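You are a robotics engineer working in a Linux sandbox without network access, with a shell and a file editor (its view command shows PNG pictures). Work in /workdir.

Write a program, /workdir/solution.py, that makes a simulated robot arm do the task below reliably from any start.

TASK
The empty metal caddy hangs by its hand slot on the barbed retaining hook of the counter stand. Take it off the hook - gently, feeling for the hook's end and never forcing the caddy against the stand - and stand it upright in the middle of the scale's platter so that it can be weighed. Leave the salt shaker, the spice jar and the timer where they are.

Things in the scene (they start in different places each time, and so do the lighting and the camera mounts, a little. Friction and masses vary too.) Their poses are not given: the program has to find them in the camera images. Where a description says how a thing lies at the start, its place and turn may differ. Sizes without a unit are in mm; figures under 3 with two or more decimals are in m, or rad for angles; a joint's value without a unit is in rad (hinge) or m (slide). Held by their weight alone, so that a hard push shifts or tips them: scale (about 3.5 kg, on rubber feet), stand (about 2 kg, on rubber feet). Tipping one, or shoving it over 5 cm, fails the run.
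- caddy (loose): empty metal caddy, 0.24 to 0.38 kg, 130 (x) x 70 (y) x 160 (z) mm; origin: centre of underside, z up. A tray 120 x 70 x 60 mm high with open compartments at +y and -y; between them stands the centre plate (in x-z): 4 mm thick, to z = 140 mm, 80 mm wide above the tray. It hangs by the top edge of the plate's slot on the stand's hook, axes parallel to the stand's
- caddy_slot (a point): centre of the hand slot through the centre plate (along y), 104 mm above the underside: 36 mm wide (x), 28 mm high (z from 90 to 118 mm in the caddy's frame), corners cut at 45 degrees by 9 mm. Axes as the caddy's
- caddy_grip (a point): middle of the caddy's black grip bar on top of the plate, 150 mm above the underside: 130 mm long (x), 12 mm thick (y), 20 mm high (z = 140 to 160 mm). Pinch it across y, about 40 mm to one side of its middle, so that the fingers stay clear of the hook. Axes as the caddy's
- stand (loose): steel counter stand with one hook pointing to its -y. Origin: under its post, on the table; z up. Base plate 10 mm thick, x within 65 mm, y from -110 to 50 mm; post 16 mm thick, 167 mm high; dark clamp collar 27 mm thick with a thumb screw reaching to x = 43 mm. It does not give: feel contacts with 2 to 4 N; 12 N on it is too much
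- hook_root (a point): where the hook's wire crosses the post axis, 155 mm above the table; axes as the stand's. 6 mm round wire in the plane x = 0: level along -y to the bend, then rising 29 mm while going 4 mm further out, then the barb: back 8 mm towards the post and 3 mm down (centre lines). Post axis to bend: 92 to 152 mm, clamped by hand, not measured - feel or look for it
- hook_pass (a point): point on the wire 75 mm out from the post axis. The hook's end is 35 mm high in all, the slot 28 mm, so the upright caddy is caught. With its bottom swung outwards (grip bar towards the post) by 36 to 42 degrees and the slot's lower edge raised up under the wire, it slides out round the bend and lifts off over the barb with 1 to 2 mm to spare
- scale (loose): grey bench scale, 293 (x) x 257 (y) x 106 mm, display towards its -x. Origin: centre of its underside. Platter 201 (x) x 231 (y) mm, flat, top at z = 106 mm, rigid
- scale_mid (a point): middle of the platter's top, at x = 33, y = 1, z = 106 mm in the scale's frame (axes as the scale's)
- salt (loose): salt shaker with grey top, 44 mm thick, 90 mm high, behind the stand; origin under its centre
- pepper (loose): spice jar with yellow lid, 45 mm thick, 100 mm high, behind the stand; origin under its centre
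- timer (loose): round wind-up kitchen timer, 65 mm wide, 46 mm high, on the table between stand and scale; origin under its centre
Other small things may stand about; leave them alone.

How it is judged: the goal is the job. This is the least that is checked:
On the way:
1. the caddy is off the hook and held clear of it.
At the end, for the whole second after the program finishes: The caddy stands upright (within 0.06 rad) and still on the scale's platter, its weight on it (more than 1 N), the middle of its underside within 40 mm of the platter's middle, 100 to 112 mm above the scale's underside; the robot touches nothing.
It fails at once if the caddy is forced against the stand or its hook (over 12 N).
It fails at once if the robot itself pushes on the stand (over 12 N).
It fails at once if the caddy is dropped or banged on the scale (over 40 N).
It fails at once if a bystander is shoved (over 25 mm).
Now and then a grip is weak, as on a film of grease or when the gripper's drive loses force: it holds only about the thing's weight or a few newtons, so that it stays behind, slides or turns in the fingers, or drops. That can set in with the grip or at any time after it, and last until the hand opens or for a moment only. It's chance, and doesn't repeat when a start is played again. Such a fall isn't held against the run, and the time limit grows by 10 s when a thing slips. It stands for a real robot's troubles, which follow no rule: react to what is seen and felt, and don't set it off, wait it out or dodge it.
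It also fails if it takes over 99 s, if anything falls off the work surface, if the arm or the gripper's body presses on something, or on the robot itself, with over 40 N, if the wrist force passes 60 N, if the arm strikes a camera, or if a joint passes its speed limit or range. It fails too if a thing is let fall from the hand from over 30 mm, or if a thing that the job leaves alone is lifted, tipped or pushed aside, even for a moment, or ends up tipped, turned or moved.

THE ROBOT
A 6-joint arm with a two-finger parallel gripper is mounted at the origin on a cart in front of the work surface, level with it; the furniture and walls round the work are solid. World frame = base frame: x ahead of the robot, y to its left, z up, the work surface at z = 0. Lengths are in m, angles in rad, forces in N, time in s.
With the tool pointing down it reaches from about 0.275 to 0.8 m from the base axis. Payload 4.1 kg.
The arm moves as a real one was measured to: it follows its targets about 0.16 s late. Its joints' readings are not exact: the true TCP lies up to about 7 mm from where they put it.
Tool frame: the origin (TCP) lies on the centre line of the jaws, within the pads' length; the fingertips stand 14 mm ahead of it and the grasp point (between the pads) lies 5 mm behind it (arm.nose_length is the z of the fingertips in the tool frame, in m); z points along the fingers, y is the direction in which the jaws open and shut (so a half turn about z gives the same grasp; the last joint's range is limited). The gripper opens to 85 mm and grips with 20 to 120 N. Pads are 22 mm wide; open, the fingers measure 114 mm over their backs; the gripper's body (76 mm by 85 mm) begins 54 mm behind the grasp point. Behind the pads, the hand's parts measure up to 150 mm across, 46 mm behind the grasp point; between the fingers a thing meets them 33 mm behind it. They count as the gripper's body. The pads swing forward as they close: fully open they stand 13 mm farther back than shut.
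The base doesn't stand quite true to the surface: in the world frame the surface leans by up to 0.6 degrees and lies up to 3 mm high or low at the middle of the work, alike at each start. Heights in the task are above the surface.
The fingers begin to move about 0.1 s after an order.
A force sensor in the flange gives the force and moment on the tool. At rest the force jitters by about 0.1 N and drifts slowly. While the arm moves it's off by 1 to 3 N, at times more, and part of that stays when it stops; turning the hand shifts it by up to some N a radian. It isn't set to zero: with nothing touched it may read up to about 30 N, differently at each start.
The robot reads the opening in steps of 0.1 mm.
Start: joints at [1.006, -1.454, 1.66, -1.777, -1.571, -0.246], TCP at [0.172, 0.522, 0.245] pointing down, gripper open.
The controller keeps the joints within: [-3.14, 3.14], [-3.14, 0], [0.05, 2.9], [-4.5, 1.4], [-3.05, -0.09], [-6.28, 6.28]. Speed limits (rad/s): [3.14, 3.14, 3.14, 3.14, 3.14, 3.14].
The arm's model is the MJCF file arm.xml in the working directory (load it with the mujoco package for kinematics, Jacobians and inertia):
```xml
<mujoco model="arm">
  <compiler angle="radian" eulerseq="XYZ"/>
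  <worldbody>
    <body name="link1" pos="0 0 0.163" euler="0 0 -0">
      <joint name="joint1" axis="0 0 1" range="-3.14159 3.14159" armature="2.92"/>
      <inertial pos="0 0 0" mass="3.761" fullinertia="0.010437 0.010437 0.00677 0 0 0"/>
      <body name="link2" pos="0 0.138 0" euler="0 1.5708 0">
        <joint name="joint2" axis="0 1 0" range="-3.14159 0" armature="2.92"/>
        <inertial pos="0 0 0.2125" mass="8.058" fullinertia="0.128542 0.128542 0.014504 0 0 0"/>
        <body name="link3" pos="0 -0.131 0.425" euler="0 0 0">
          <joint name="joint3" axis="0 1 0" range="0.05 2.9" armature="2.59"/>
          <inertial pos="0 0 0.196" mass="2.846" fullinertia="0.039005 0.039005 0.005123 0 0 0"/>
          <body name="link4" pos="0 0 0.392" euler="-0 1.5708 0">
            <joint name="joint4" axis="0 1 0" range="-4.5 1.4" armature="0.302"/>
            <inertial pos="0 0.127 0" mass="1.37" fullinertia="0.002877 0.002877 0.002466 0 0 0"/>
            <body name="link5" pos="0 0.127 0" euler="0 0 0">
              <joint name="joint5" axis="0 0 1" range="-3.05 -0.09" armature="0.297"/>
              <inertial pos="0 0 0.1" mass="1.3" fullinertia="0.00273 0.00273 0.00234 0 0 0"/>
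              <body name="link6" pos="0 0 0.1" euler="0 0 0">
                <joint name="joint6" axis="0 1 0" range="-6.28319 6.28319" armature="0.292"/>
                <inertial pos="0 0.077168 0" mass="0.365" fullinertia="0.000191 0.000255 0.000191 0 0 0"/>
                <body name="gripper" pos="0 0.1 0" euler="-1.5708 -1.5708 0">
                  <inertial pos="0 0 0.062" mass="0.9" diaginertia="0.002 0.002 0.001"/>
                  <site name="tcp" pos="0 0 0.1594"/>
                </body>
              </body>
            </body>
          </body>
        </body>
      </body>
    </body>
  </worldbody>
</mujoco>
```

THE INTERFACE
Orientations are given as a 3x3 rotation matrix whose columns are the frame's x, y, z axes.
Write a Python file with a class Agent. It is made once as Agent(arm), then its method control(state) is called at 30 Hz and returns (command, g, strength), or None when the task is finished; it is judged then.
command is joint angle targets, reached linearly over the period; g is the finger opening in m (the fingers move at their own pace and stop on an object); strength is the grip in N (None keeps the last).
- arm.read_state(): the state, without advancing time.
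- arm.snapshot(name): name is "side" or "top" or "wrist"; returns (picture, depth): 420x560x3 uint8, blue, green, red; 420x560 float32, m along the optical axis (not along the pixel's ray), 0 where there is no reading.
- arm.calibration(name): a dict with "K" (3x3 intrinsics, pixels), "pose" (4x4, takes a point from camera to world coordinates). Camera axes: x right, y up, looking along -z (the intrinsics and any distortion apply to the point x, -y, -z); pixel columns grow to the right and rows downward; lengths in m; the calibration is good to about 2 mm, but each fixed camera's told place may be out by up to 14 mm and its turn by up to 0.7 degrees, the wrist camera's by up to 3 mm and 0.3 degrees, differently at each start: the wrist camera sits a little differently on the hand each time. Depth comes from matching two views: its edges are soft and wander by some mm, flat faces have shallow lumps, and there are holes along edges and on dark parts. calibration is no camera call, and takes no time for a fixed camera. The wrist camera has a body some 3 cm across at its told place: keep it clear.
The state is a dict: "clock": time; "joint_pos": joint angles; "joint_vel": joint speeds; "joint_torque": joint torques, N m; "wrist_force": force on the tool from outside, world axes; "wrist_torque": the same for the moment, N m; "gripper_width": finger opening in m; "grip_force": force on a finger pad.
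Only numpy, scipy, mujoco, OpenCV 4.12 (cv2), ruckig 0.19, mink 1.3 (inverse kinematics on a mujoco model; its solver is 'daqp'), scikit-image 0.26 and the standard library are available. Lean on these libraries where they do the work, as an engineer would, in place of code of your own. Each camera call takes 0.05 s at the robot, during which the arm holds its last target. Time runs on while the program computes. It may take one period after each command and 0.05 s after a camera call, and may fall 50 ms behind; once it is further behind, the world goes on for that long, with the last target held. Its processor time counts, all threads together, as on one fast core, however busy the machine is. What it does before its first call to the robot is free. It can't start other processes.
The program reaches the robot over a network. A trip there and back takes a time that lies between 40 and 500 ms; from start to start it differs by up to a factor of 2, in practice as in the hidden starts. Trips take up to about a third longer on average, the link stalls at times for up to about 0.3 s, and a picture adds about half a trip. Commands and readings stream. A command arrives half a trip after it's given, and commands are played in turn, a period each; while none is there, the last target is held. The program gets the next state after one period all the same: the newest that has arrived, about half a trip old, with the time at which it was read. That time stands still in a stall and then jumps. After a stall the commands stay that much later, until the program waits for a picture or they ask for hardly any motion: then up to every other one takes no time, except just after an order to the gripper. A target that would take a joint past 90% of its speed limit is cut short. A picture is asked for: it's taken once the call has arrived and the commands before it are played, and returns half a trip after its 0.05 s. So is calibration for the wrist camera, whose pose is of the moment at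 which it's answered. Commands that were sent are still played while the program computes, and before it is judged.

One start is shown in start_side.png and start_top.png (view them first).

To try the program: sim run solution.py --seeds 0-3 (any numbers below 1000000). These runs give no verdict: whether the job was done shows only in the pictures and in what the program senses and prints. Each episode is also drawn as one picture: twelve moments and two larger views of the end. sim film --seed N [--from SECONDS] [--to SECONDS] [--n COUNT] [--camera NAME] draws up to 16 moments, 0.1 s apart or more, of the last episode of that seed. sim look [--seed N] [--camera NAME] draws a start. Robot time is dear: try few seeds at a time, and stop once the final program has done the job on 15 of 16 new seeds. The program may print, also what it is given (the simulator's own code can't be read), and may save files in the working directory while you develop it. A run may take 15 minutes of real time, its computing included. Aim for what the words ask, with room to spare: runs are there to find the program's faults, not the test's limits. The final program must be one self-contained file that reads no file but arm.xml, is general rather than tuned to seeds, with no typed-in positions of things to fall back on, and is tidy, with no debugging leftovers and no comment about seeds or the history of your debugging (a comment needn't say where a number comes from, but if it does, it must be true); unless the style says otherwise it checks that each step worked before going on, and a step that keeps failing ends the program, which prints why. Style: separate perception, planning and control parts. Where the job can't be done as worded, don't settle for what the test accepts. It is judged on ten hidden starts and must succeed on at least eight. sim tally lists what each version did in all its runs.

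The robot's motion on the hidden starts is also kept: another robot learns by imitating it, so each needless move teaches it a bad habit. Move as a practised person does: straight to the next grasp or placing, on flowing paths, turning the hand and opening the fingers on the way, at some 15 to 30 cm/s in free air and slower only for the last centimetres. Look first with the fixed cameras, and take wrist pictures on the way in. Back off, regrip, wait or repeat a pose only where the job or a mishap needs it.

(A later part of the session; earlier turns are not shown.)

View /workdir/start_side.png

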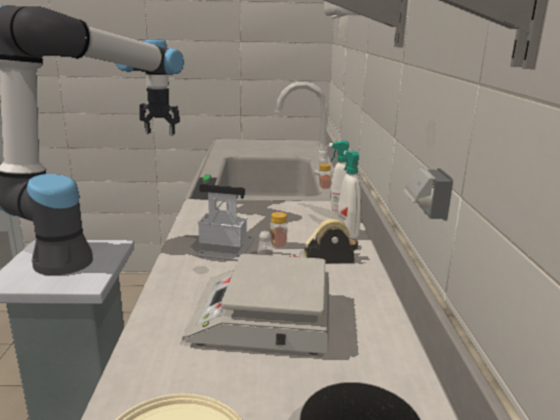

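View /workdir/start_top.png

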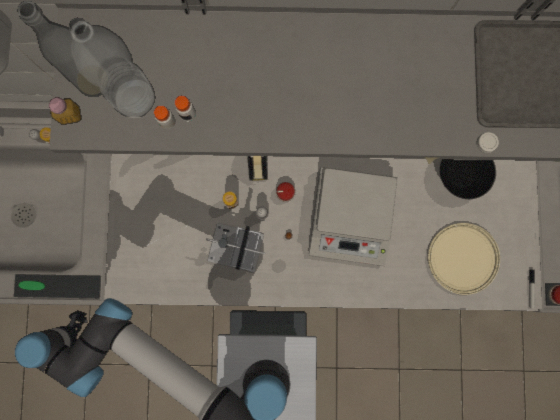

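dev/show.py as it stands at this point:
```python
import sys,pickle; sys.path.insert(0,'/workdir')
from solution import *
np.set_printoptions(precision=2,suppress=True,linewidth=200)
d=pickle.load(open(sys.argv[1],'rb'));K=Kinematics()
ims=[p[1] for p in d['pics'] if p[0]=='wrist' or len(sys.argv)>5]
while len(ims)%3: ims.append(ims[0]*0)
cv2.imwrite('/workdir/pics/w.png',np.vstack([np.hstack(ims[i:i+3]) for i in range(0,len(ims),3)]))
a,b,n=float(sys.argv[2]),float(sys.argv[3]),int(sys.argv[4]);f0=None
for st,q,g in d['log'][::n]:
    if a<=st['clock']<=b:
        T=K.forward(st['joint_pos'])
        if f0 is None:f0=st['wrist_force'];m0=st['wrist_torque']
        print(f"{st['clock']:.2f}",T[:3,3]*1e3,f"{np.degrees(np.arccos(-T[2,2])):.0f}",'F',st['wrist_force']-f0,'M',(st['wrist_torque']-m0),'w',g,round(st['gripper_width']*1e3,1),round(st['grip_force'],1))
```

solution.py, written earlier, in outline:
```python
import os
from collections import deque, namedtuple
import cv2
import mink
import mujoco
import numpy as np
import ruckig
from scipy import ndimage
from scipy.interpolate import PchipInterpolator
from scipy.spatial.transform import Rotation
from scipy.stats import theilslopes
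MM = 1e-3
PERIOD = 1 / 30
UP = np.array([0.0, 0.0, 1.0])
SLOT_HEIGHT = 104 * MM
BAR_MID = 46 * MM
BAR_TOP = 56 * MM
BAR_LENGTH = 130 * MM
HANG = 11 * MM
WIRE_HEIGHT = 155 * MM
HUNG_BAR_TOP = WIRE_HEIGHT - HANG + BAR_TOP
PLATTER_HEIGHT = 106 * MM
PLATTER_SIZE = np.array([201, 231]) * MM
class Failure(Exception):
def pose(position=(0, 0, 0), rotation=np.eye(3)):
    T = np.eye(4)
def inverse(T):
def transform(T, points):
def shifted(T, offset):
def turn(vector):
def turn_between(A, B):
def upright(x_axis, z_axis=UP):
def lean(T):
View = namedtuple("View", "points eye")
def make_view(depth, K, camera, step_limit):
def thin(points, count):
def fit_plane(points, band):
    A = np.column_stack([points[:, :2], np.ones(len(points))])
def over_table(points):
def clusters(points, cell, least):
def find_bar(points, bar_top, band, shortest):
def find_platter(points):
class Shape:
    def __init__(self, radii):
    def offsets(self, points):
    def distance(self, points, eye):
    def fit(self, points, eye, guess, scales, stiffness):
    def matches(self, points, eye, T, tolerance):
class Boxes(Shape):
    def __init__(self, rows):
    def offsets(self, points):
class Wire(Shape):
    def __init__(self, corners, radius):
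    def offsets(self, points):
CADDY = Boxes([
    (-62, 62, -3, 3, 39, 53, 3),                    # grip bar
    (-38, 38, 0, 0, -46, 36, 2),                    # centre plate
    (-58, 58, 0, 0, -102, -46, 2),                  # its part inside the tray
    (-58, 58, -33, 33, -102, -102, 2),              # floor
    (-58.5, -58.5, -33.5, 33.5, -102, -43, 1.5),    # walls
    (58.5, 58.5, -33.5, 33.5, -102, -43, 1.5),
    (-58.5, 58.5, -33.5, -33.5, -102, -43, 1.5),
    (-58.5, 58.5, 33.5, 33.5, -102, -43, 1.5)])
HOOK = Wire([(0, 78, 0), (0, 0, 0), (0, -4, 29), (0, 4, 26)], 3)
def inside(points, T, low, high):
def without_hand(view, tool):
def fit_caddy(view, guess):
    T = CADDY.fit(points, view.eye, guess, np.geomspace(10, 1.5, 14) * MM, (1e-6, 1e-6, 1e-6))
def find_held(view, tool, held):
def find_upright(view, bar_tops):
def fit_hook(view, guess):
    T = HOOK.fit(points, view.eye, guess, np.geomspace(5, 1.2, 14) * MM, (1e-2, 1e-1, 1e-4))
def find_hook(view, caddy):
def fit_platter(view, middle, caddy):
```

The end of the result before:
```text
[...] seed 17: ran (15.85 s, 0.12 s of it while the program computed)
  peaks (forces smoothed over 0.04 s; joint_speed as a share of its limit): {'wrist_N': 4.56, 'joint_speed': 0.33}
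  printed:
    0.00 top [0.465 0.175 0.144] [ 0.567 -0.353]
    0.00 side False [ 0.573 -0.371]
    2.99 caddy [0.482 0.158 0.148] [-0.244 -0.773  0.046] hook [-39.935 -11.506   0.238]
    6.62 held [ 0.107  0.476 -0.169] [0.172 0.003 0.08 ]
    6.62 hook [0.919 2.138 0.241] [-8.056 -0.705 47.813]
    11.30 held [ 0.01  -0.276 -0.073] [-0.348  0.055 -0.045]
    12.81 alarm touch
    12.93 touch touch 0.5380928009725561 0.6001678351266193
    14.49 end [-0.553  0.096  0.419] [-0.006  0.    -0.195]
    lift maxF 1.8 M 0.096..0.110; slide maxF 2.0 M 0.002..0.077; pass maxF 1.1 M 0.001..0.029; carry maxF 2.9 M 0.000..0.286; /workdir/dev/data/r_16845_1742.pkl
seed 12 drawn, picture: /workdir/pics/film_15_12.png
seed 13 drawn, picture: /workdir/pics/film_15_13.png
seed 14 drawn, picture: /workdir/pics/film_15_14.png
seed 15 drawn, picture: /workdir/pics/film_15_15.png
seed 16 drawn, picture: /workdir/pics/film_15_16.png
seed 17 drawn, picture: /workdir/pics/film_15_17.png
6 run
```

```bash
cd /workdir/dev; python show.py data/r_16852_1707.pkl 3.9 9.5 3; python show.py data/r_16852_1707.pkl 12 14.7 3; sim tally
```

View /workdir/pics/w.png

```text
3.95 [533.41 227.91 191.62] 1 F [0. 0. 0.] M [0. 0. 0.] w 0.0 40.0 0.0
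4.05 [533.46 227.9  188.4 ] 1 F [-0.03 -0.67  0.56] M [ 0.    0.01 -0.01] w 0.0 40.0 0.0
4.15 [533.47 227.9  187.24] 1 F [-0.13 -0.11  0.81] M [-0. -0.  0.] w 0.0 39.4 0.0
4.25 [533.49 227.91 186.92] 1 F [ 0.34 -0.17  0.9 ] M [ 0.01  0.02 -0.02] w 0.0 25.5 0.0
4.35 [533.49 227.95 186.84] 1 F [-0.06  3.79  1.33] M [ 0.98  0.06 -0.04] w 0.0 11.1 60.3
4.45 [533.56 227.91 186.9 ] 1 F [-0.05 -0.28  1.84] M [-0.01 -0.04  0.  ] w 0.0 11.1 60.8
4.55 [533.53 227.95 186.89] 1 F [ 0.31 -0.36  1.01] M [-0.03 -0.03  0.  ] w 0.0 11.1 60.8
4.65 [533.45 227.94 187.08] 1 F [ 0.34 -0.01 -0.35] M [ 0.07 -0.03  0.01] w 0.0 11.1 60.7
4.75 [533.36 227.83 188.4 ] 1 F [ 0.42 -0.28 -0.49] M [ 0.02 -0.04  0.  ] w 0.0 11.4 38.0
4.85 [533.34 227.68 191.4 ] 1 F [ 0.42 -0.54 -1.01] M [ 0.03  0.17 -0.  ] w 0.0 11.0 64.8
4.95 [533.27 227.22 193.89] 3 F [ 0.1  -0.45 -2.12] M [ 0.1   0.05 -0.  ] w 0.0 11.0 64.2
5.05 [533.3  226.26 195.57] 5 F [-0.16 -0.74 -2.1 ] M [0.21 0.08 0.01] w 0.0 11.0 64.2
5.15 [533.41 224.74 196.55] 8 F [ 0.8  -0.72 -2.29] M [ 0.33  0.08 -0.01] w 0.0 11.0 64.3
5.25 [533.56 222.85 196.81] 11 F [ 0.56 -0.21 -1.87] M [ 0.47  0.08 -0.01] w 0.0 11.0 64.3
5.35 [533.74 220.79 196.44] 15 F [ 0.34 -1.41 -2.61] M [ 0.63  0.1  -0.  ] w 0.0 11.0 64.3
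5.45 [533.95 218.61 195.74] 19 F [-0.66 -1.33 -1.5 ] M [ 0.81  0.11 -0.01] w 0.0 11.0 64.3
5.55 [534.19 216.33 194.84] 23 F [ 0.56 -1.41 -2.43] M [0.95 0.12 0.01] w 0.0 11.0 64.3
5.65 [534.44 213.94 193.78] 26 F [-0.06 -0.33 -2.64] M [ 1.12  0.13 -0.01] w 0.0 11.0 64.3
5.75 [534.7  211.42 192.55] 30 F [ 0.4  -0.57 -1.21] M [ 1.29  0.13 -0.  ] w 0.0 11.0 64.3
5.85 [534.96 208.77 191.19] 34 F [-0.32 -1.01 -1.95] M [ 1.43  0.14 -0.  ] w 0.0 11.0 64.3
5.95 [535.25 205.97 189.68] 38 F [-0.34 -0.97 -1.69] M [ 1.57  0.15 -0.01] w 0.0 11.0 64.3
6.05 [535.53 203.16 188.08] 41 F [ 0.32 -1.71 -1.48] M [1.71 0.15 0.01] w 0.0 11.0 64.3
6.15 [535.82 200.79 186.64] 45 F [ 0.04 -0.59 -2.61] M [1.83 0.15 0.01] w 0.0 11.0 64.4
6.25 [536.07 199.24 185.74] 47 F [ 0.5  -0.11 -2.04] M [1.91 0.18 0.01] w 0.0 11.0 64.4
6.59 [536.37 198.13 185.3 ] 48 F [-0.3  -1.34 -1.81] M [1.91 0.16 0.03] w 0.0 11.0 64.4
6.69 [536.36 198.11 185.31] 48 F [-0.37 -0.97 -1.83] M [1.93 0.17 0.03] w 0.0 11.0 64.4
6.79 [536.38 198.06 185.29] 48 F [-0.12 -0.56 -2.06] M [1.92 0.16 0.03] w 0.0 11.0 64.4
6.89 [536.39 198.06 185.34] 48 F [-0.71 -0.99 -2.09] M [1.92 0.18 0.05] w 0.0 11.0 64.4
6.99 [536.44 197.93 185.49] 47 F [-1.19 -1.21 -1.72] M [1.91 0.19 0.04] w 0.0 11.0 64.4
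7.09 [536.5  197.69 185.72] 46 F [-0.88 -1.5  -2.44] M [1.87 0.17 0.04] w 0.0 11.0 64.4
7.19 [536.63 197.33 186.14] 45 F [ 0.04 -1.64 -1.88] M [1.83 0.2  0.02] w 0.0 11.0 64.4
7.29 [536.77 196.88 186.6 ] 44 F [ 0.55 -0.77 -1.75] M [ 1.77  0.2  -0.  ] w 0.0 11.0 64.4
7.39 [536.92 196.39 187.08] 42 F [-0.37 -0.74 -2.26] M [1.7  0.22 0.03] w 0.0 11.0 64.4
7.49 [537.1  195.85 187.58] 40 F [ 0.42 -0.73 -1.95] M [1.63 0.23 0.  ] w 0.0 11.0 64.4
7.59 [537.27 195.27 188.07] 38 F [-0.53 -0.7  -2.34] M [1.56 0.23 0.02] w 0.0 11.0 64.4
7.69 [537.46 194.65 188.57] 36 F [ 0.64 -0.52 -3.  ] M [ 1.48  0.24 -0.01] w 0.0 11.0 64.3
7.79 [537.63 193.99 189.07] 33 F [-0.96 -1.   -2.03] M [1.4  0.27 0.01] w 0.0 11.0 64.3
7.89 [537.81 193.31 189.57] 31 F [-0.08 -0.5  -1.28] M [1.32 0.28 0.01] w 0.0 11.0 64.3
7.99 [537.97 192.61 190.08] 28 F [ 0.99  0.09 -2.4 ] M [ 1.17  0.28 -0.02] w 0.0 11.0 64.3
8.09 [538.1 191.9 190.6] 25 F [ 0.26  0.1  -1.72] M [ 1.06  0.27 -0.01] w 0.0 11.0 64.3
8.19 [538.23 191.2  191.09] 23 F [ 1.13  0.2  -2.34] M [ 0.92  0.26 -0.02] w 0.0 11.0 64.3
8.29 [538.36 190.54 191.5 ] 20 F [-0.73 -0.62 -1.26] M [ 0.82  0.27 -0.01] w 0.0 11.0 64.3
8.39 [538.46 189.92 191.8 ] 17 F [-1.12 -1.02 -1.67] M [0.72 0.27 0.  ] w 0.0 11.0 64.3
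8.49 [538.55 189.34 192.01] 15 F [-0.03 -0.03 -1.18] M [ 0.61  0.25 -0.  ] w 0.0 11.0 64.3
8.59 [538.63 188.8  192.14] 12 F [ 0.14 -0.51 -2.35] M [ 0.47  0.25 -0.  ] w 0.0 11.0 64.3
8.69 [538.69 188.3  192.18] 10 F [-0.05  0.02 -1.69] M [ 0.38  0.24 -0.01] w 0.0 11.0 64.3
8.79 [538.74 187.84 192.17] 8 F [-0.24 -0.4  -2.13] M [ 0.28  0.24 -0.  ] w 0.0 11.0 64.3
8.89 [538.81 187.42 192.14] 6 F [-0.19 -0.35 -2.64] M [ 0.17  0.22 -0.01] w 0.0 11.0 64.3
8.99 [538.81 187.02 192.01] 5 F [ 0.42 -0.27 -2.59] M [ 0.09  0.24 -0.01] w 0.0 11.0 64.3
9.09 [538.83 186.7  191.92] 4 F [ 0.19 -0.36 -2.  ] M [ 0.04  0.24 -0.  ] w 0.0 11.0 64.3
9.19 [538.86 186.49 191.87] 4 F [ 0.33 -0.29 -2.18] M [-0.    0.23  0.  ] w 0.04 11.0 64.3
9.29 [538.87 186.41 191.84] 4 F [-0.18 -0.45 -1.24] M [-0.01  0.23  0.  ] w 0.04 11.0 64.3
9.39 [538.93 186.43 191.91] 4 F [-0.43 -0.46  0.28] M [-0.01  0.11 -0.  ] w 0.04 15.7 0.0
12.08 [538.34 185.08 193.18] 0 F [0. 0. 0.] M [0. 0. 0.] w 0.04 40.0 0.0
12.18 [538.39 185.07 189.25] 0 F [-0.12  0.53 -0.05] M [-0.01 -0.01  0.01] w 0.0 40.0 0.0
12.28 [538.38 185.08 187.7 ] 0 F [0.24 0.35 0.47] M [ 0.01 -0.01  0.01] w 0.0 40.0 0.0
12.38 [538.41 185.08 187.26] 0 F [-0.06  0.61  0.54] M [ 0.01 -0.01  0.01] w 0.0 30.5 0.0
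12.48 [538.43 185.08 187.14] 0 F [0.05 0.26 0.65] M [ 0.02 -0.01  0.01] w 0.0 15.5 0.0
12.58 [538.49 185.06 187.19] 0 F [0.43 0.03 1.25] M [-0.07 -0.05  0.  ] w 0.0 11.0 60.8
12.68 [538.49 185.06 187.19] 0 F [ 0.63 -0.18  1.12] M [-0.06 -0.06 -0.  ] w 0.0 11.0 60.8
12.78 [538.43 185.14 187.27] 0 F [0.88 0.84 0.69] M [ 0.06 -0.06  0.01] w 0.0 11.0 60.7
12.88 [538.39 185.15 188.07] 0 F [ 0.95  0.93 -0.7 ] M [ 0.02 -0.09  0.01] w 0.0 11.8 18.1
12.98 [538.45 185.33 190.7 ] 1 F [ 0.18  1.15 -0.31] M [ 0.01 -0.12  0.02] w 0.0 11.8 16.3
13.08 [538.48 185.73 194.09] 2 F [ 0.39  0.85 -3.  ] M [ 0.04 -0.07  0.03] w 0.0 10.9 63.8
13.18 [538.41 186.39 196.34] 3 F [ 0.64  0.9  -1.9 ] M [0.1  0.07 0.02] w 0.0 10.9 63.8
13.28 [538.27 187.35 197.77] 6 F [-0.29 -0.23 -1.46] M [0.23 0.06 0.01] w 0.0 10.9 63.9
13.38 [538.08 188.56 198.45] 9 F [-0.3   0.39 -2.09] M [0.37 0.07 0.  ] w 0.0 10.9 63.9
13.48 [537.88 189.94 198.43] 13 F [-0.21 -0.26 -3.04] M [0.54 0.08 0.01] w 0.0 10.9 63.9
13.58 [537.7  191.29 197.9 ] 16 F [ 0.07 -0.7  -2.03] M [0.69 0.08 0.01] w 0.0 10.9 63.9
13.68 [537.54 192.58 197.11] 20 F [ 0.75 -0.57 -2.05] M [0.88 0.11 0.01] w 0.0 10.9 64.0
13.78 [537.4  193.79 196.15] 24 F [ 0.03  0.33 -2.22] M [1.03 0.12 0.01] w 0.0 10.9 64.0
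13.88 [537.27 194.93 195.02] 28 F [-0.11 -0.77 -1.43] M [1.2  0.13 0.01] w 0.0 10.9 64.0
13.98 [537.14 195.97 193.74] 32 F [ 0.68  0.16 -2.01] M [1.34 0.12 0.01] w 0.0 10.9 64.0
14.08 [537.02 196.91 192.32] 36 F [ 0.94  0.01 -2.22] M [1.49 0.13 0.02] w 0.0 10.9 64.0
14.18 [536.91 197.74 190.76] 39 F [-0.21 -0.12 -1.98] M [1.64 0.14 0.02] w 0.0 10.9 64.0
14.28 [536.84 198.49 189.17] 43 F [ 0.44  0.23 -2.52] M [1.77 0.14 0.03] w 0.0 10.9 64.0
14.38 [536.84 199.08 187.89] 46 F [ 1.01 -0.02 -2.85] M [1.86 0.15 0.03] w 0.0 10.9 64.0
version 1, dev/grab.py: 1 runs, on seeds 0; peak wrist force 0 N, highest fall 0 mm, largest shift of a thing to be left alone 0 mm
version 2, dev/explore.py: 3 runs, on seeds 0-2; peak wrist force 1 N, highest fall 0 mm, largest shift of a thing to be left alone 0 mm
version 3, dev/probe.py: 1 runs, on seeds 2; peak wrist force 10 N, highest fall 0 mm, largest shift of a thing to be left alone 0 mm
version 4, dev/wrap.py: 4 runs, on seeds 8-11; peak wrist force 20 N, highest fall 0 mm, largest shift of a thing to be left alone 0 mm
version 5, dev/wrap.py: 6 runs, on seeds 12-17; peak wrist force 5 N, highest fall 1 mm, largest shift of a thing to be left alone 0 mm
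The program as it stands hasn't run.
```

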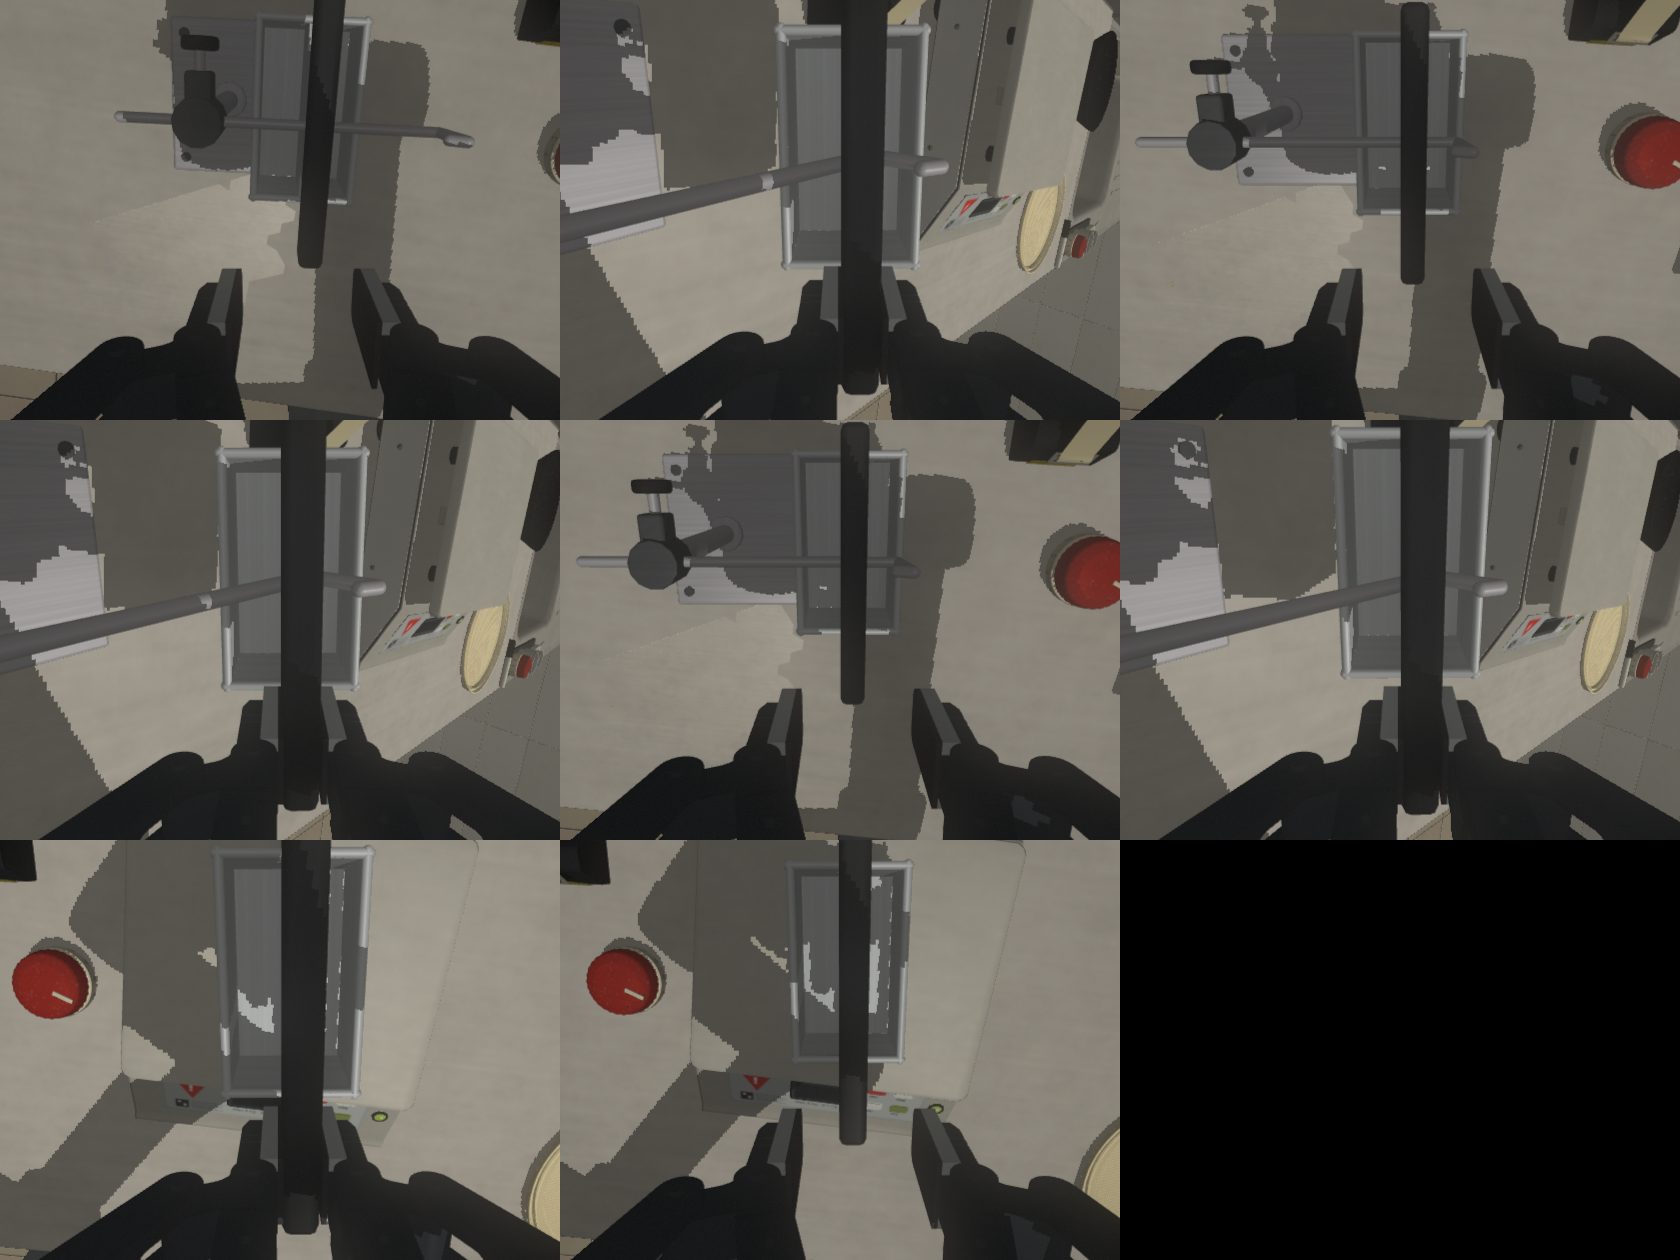

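```bash
cd /workdir/dev; python show.py data/r_16852_1707.pkl 4.6 5.0 1; python show.py data/r_16852_1707.pkl 12.7 13.2 1; python - <<'E'
import pickle,glob,numpy as np
for f in sorted(glob.glob('data/r_*')):
    d=pickle.load(open(f,'rb'));L=d['log']
    print(f,[(round(s['clock'],2),round(s['grip_force'])) for i,(s,q,g) in enumerate(L) if i>20 and L[i-17][2]==0 and g==0 and s['grip_force']<56], 'maxgap',np.diff([l[0]['clock'] for l in L]).round(2).max(), 'stalled',sum(np.diff([l[0]['clock'] for l in L])==0))
E
```

```text
4.62 [533.46 227.97 186.96] 1 F [0. 0. 0.] M [0. 0. 0.] w 0.0 11.1 60.8
4.65 [533.45 227.94 187.08] 1 F [ 0.3   0.08 -0.84] M [-0.05  0.01  0.  ] w 0.0 11.1 60.7
4.68 [533.41 227.9  187.31] 1 F [ 0.19 -0.46 -1.05] M [-0.09  0.01 -0.  ] w 0.0 11.3 42.6
4.72 [533.38 227.86 187.75] 1 F [ 0.78 -0.27 -1.18] M [-0.1  -0.01 -0.01] w 0.0 11.4 38.9
4.75 [533.36 227.83 188.4 ] 1 F [ 0.38 -0.19 -0.97] M [-0.1  -0.01 -0.  ] w 0.0 11.4 38.0
4.78 [533.33 227.8  189.27] 1 F [ 0.22 -0.14 -1.29] M [-0.1  -0.02 -0.  ] w 0.0 11.4 37.7
4.82 [533.32 227.75 190.31] 1 F [ 0.32 -0.02 -2.15] M [-0.08 -0.02  0.  ] w 0.0 11.4 37.4
4.85 [533.34 227.68 191.4 ] 1 F [ 0.38 -0.45 -1.5 ] M [-0.09  0.2  -0.01] w 0.0 11.0 64.8
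4.88 [533.26 227.57 192.32] 2 F [ 0.5  -0.11 -3.05] M [-0.06 -0.04 -0.02] w 0.0 11.0 64.2
4.92 [533.27 227.42 193.17] 2 F [-0.02 -0.14 -2.72] M [-0.08  0.2  -0.03] w 0.0 11.0 64.2
4.95 [533.27 227.22 193.89] 3 F [ 0.05 -0.36 -2.61] M [-0.02  0.08 -0.01] w 0.0 11.0 64.2
4.98 [533.28 226.96 194.54] 3 F [-0.76 -0.71 -2.61] M [ 0.    0.09 -0.  ] w 0.0 11.0 64.2
12.72 [538.49 185.07 187.19] 0 F [0. 0. 0.] M [0. 0. 0.] w 0.0 11.0 60.8
12.75 [538.47 185.09 187.21] 0 F [ 0.27  0.08 -0.2 ] M [0.03 0.   0.01] w 0.0 11.0 60.8
12.78 [538.43 185.14 187.27] 0 F [ 0.5   0.86 -0.51] M [0.12 0.01 0.03] w 0.0 11.0 60.7
12.82 [538.4  185.13 187.38] 0 F [ 0.16  0.48 -1.36] M [0.12 0.04 0.04] w 0.0 11.0 60.6
12.85 [538.38 185.13 187.62] 0 F [ 0.36  0.6  -1.37] M [0.1  0.01 0.02] w 0.0 11.6 23.7
12.88 [538.39 185.15 188.07] 0 F [ 0.57  0.95 -1.9 ] M [ 0.08 -0.01  0.02] w 0.0 11.8 18.1
12.92 [538.4  185.18 188.73] 0 F [-0.49  0.86 -1.71] M [ 0.08 -0.02  0.03] w 0.0 11.8 16.9
12.95 [538.42 185.24 189.61] 1 F [-0.64  0.73 -1.47] M [ 0.09 -0.02  0.04] w 0.0 11.8 16.4
12.98 [538.45 185.33 190.7 ] 1 F [-0.2   1.18 -1.51] M [ 0.07 -0.04  0.03] w 0.0 11.8 16.3
13.02 [538.5  185.44 191.91] 1 F [-0.2   0.8  -2.64] M [ 0.09 -0.04  0.04] w 0.0 11.8 16.1
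13.05 [538.55 185.58 193.11] 1 F [-0.03  0.45 -3.61] M [0.08 0.15 0.  ] w 0.0 10.9 64.8
13.08 [538.48 185.73 194.09] 2 F [ 0.01  0.87 -4.2 ] M [0.1  0.01 0.04] w 0.0 10.9 63.8
13.12 [538.47 185.91 194.95] 2 F [-0.54  0.51 -3.46] M [0.07 0.22 0.02] w 0.0 10.9 63.8
13.15 [538.44 186.13 195.69] 3 F [-0.01  0.69 -3.24] M [0.13 0.1  0.02] w 0.0 10.9 63.8
13.18 [538.41 186.39 196.34] 3 F [ 0.26  0.92 -3.1 ] M [0.16 0.14 0.03] w 0.0 10.9 63.8
data/r_16147_1480.pkl [] maxgap 0.38 stalled 4
data/r_16464_1559.pkl [] maxgap 0.38 stalled 0
data/r_16467_1555.pkl [] maxgap 0.42 stalled 0
data/r_16469_1553.pkl [] maxgap 0.37 stalled 8
data/r_16582_1558.pkl [] maxgap 0.49 stalled 4
data/r_16796_1701.pkl [] maxgap 0.51 stalled 1
data/r_16798_1703.pkl [] maxgap 0.4 stalled 3
data/r_16814_1709.pkl [] maxgap 0.4 stalled 0
data/r_16845_1739.pkl [] maxgap 0.5 stalled 0
data/r_16845_1742.pkl [] maxgap 0.53 stalled 0
data/r_16852_1707.pkl [(4.68, 43), (4.72, 39), (4.75, 38), (4.78, 38), (4.82, 37), (12.85, 24), (12.88, 18), (12.92, 17), (12.95, 16), (12.98, 16), (13.02, 16)] maxgap 0.43 stalled 0
```

```bash
cd /workdir/dev; python - <<'E'
import sys,pickle,glob; sys.path.insert(0,'/workdir')
from solution import *
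np.set_printoptions(precision=1,suppress=True,linewidth=200)
K=Kinematics()
for f in sorted(glob.glob('data/r_*')):
    d=pickle.load(open(f,'rb'));c=d['cal']['wrist'];mount=inverse(K.forward(d['log'][0][0]['joint_pos']))@c['pose']
    W=[p for p in d['pics'] if p[0]=='wrist']
    T=K.forward(W[0][3]['joint_pos']);v=without_hand(make_view(W[0][2],c['K'],T@mount,.04),T);cd=find_upright(v,[.2]);h=find_hook(v,cd)
    col=transform(inverse(h),inside(v.points,h,(-16,60,10),(10,190,17)))*1e3
    col=col[abs(col[:,1]+hook_coordinates(h,cd)[0])>12]
    P=make_view(W[1][2],c['K'],mount,.04).points*1e3
    hand=P[(P[:,2]<15)&(abs(P[:,1])>9)&(P[:,0]<24)]
    print(f,'L',np.median(col[:,1]).round(),'collar xmin',np.percentile(col[:,0],1).round(1),'top',np.median(col[:,2]).round(1),'hand x',[(y,np.percentile(hand[(abs(abs(hand[:,1])-y)<5),0],99).round(),np.percentile(hand[(abs(abs(hand[:,1])-y)<5),2],99).round()) for y in (15,25,35,45,55) if (abs(abs(hand[:,1])-y)<5).sum()>20].__repr__().replace('np.float64',''))
E
sim film --seed 13 --from 5.5 --to 9 --n 6 --camera top
```

```text
data/r_16147_1480.pkl L 127.0 collar xmin -10.7 top 12.6 hand x [(15, (15.0), (4.0)), (25, (10.0), (-29.0)), (35, (11.0), (-35.0)), (45, (10.0), (-43.0)), (55, (10.0), (-55.0))]
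data/r_16464_1559.pkl L 100.0 collar xmin -10.7 top 12.8 hand x [(15, (14.0), (6.0)), (25, (10.0), (-28.0)), (35, (10.0), (-33.0)), (45, (10.0), (-41.0)), (55, (9.0), (-53.0))]
data/r_16467_1555.pkl L 134.0 collar xmin -10.7 top 12.3 hand x [(15, (17.0), (3.0)), (25, (13.0), (-30.0)), (35, (13.0), (-35.0)), (45, (12.0), (-42.0)), (55, (12.0), (-54.0))]
data/r_16469_1553.pkl L 143.0 collar xmin -10.5 top 12.0 hand x [(15, (16.0), (3.0)), (25, (12.0), (-30.0)), (35, (12.0), (-36.0)), (45, (12.0), (-43.0)), (55, (12.0), (-55.0))]
data/r_16582_1558.pkl L 122.0 collar xmin -10.8 top 13.6 hand x [(15, (15.0), (6.0)), (25, (14.0), (-28.0)), (35, (11.0), (-33.0)), (45, (10.0), (-40.0)), (55, (10.0), (-53.0))]
data/r_16796_1701.pkl L 112.0 collar xmin -11.5 top 13.1 hand x [(15, (18.0), (2.0)), (25, (13.0), (-31.0)), (35, (14.0), (-37.0)), (45, (13.0), (-44.0)), (55, (13.0), (-57.0))]
data/r_16798_1703.pkl L 96.0 collar xmin -10.9 top 12.9 hand x [(15, (17.0), (4.0)), (25, (15.0), (-30.0)), (35, (13.0), (-36.0)), (45, (12.0), (-41.0)), (55, (11.0), (-54.0))]
data/r_16814_1709.pkl L 125.0 collar xmin -11.2 top 13.4 hand x [(15, (18.0), (2.0)), (25, (17.0), (-12.0)), (35, (13.0), (-36.0)), (45, (13.0), (-41.0)), (55, (13.0), (-55.0))]
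data/r_16845_1739.pkl L 128.0 collar xmin -11.0 top 13.0 hand x [(15, (15.0), (3.0)), (25, (11.0), (-31.0)), (35, (11.0), (-36.0)), (45, (11.0), (-44.0)), (55, (11.0), (-57.0))]
data/r_16845_1742.pkl L 104.0 collar xmin -10.9 top 12.6 hand x [(15, (19.0), (3.0)), (25, (14.0), (-31.0)), (35, (14.0), (-37.0)), (45, (14.0), (-44.0)), (55, (14.0), (-57.0))]
data/r_16852_1707.pkl L 130.0 collar xmin -10.5 top 13.0 hand x [(15, (16.0), (4.0)), (25, (11.0), (-30.0)), (35, (11.0), (-35.0)), (45, (11.0), (-43.0)), (55, (10.0), (-52.0))]
picture: /workdir/dev/pics/part_0_13.png
```

View /workdir/dev/pics/part_0_13.png

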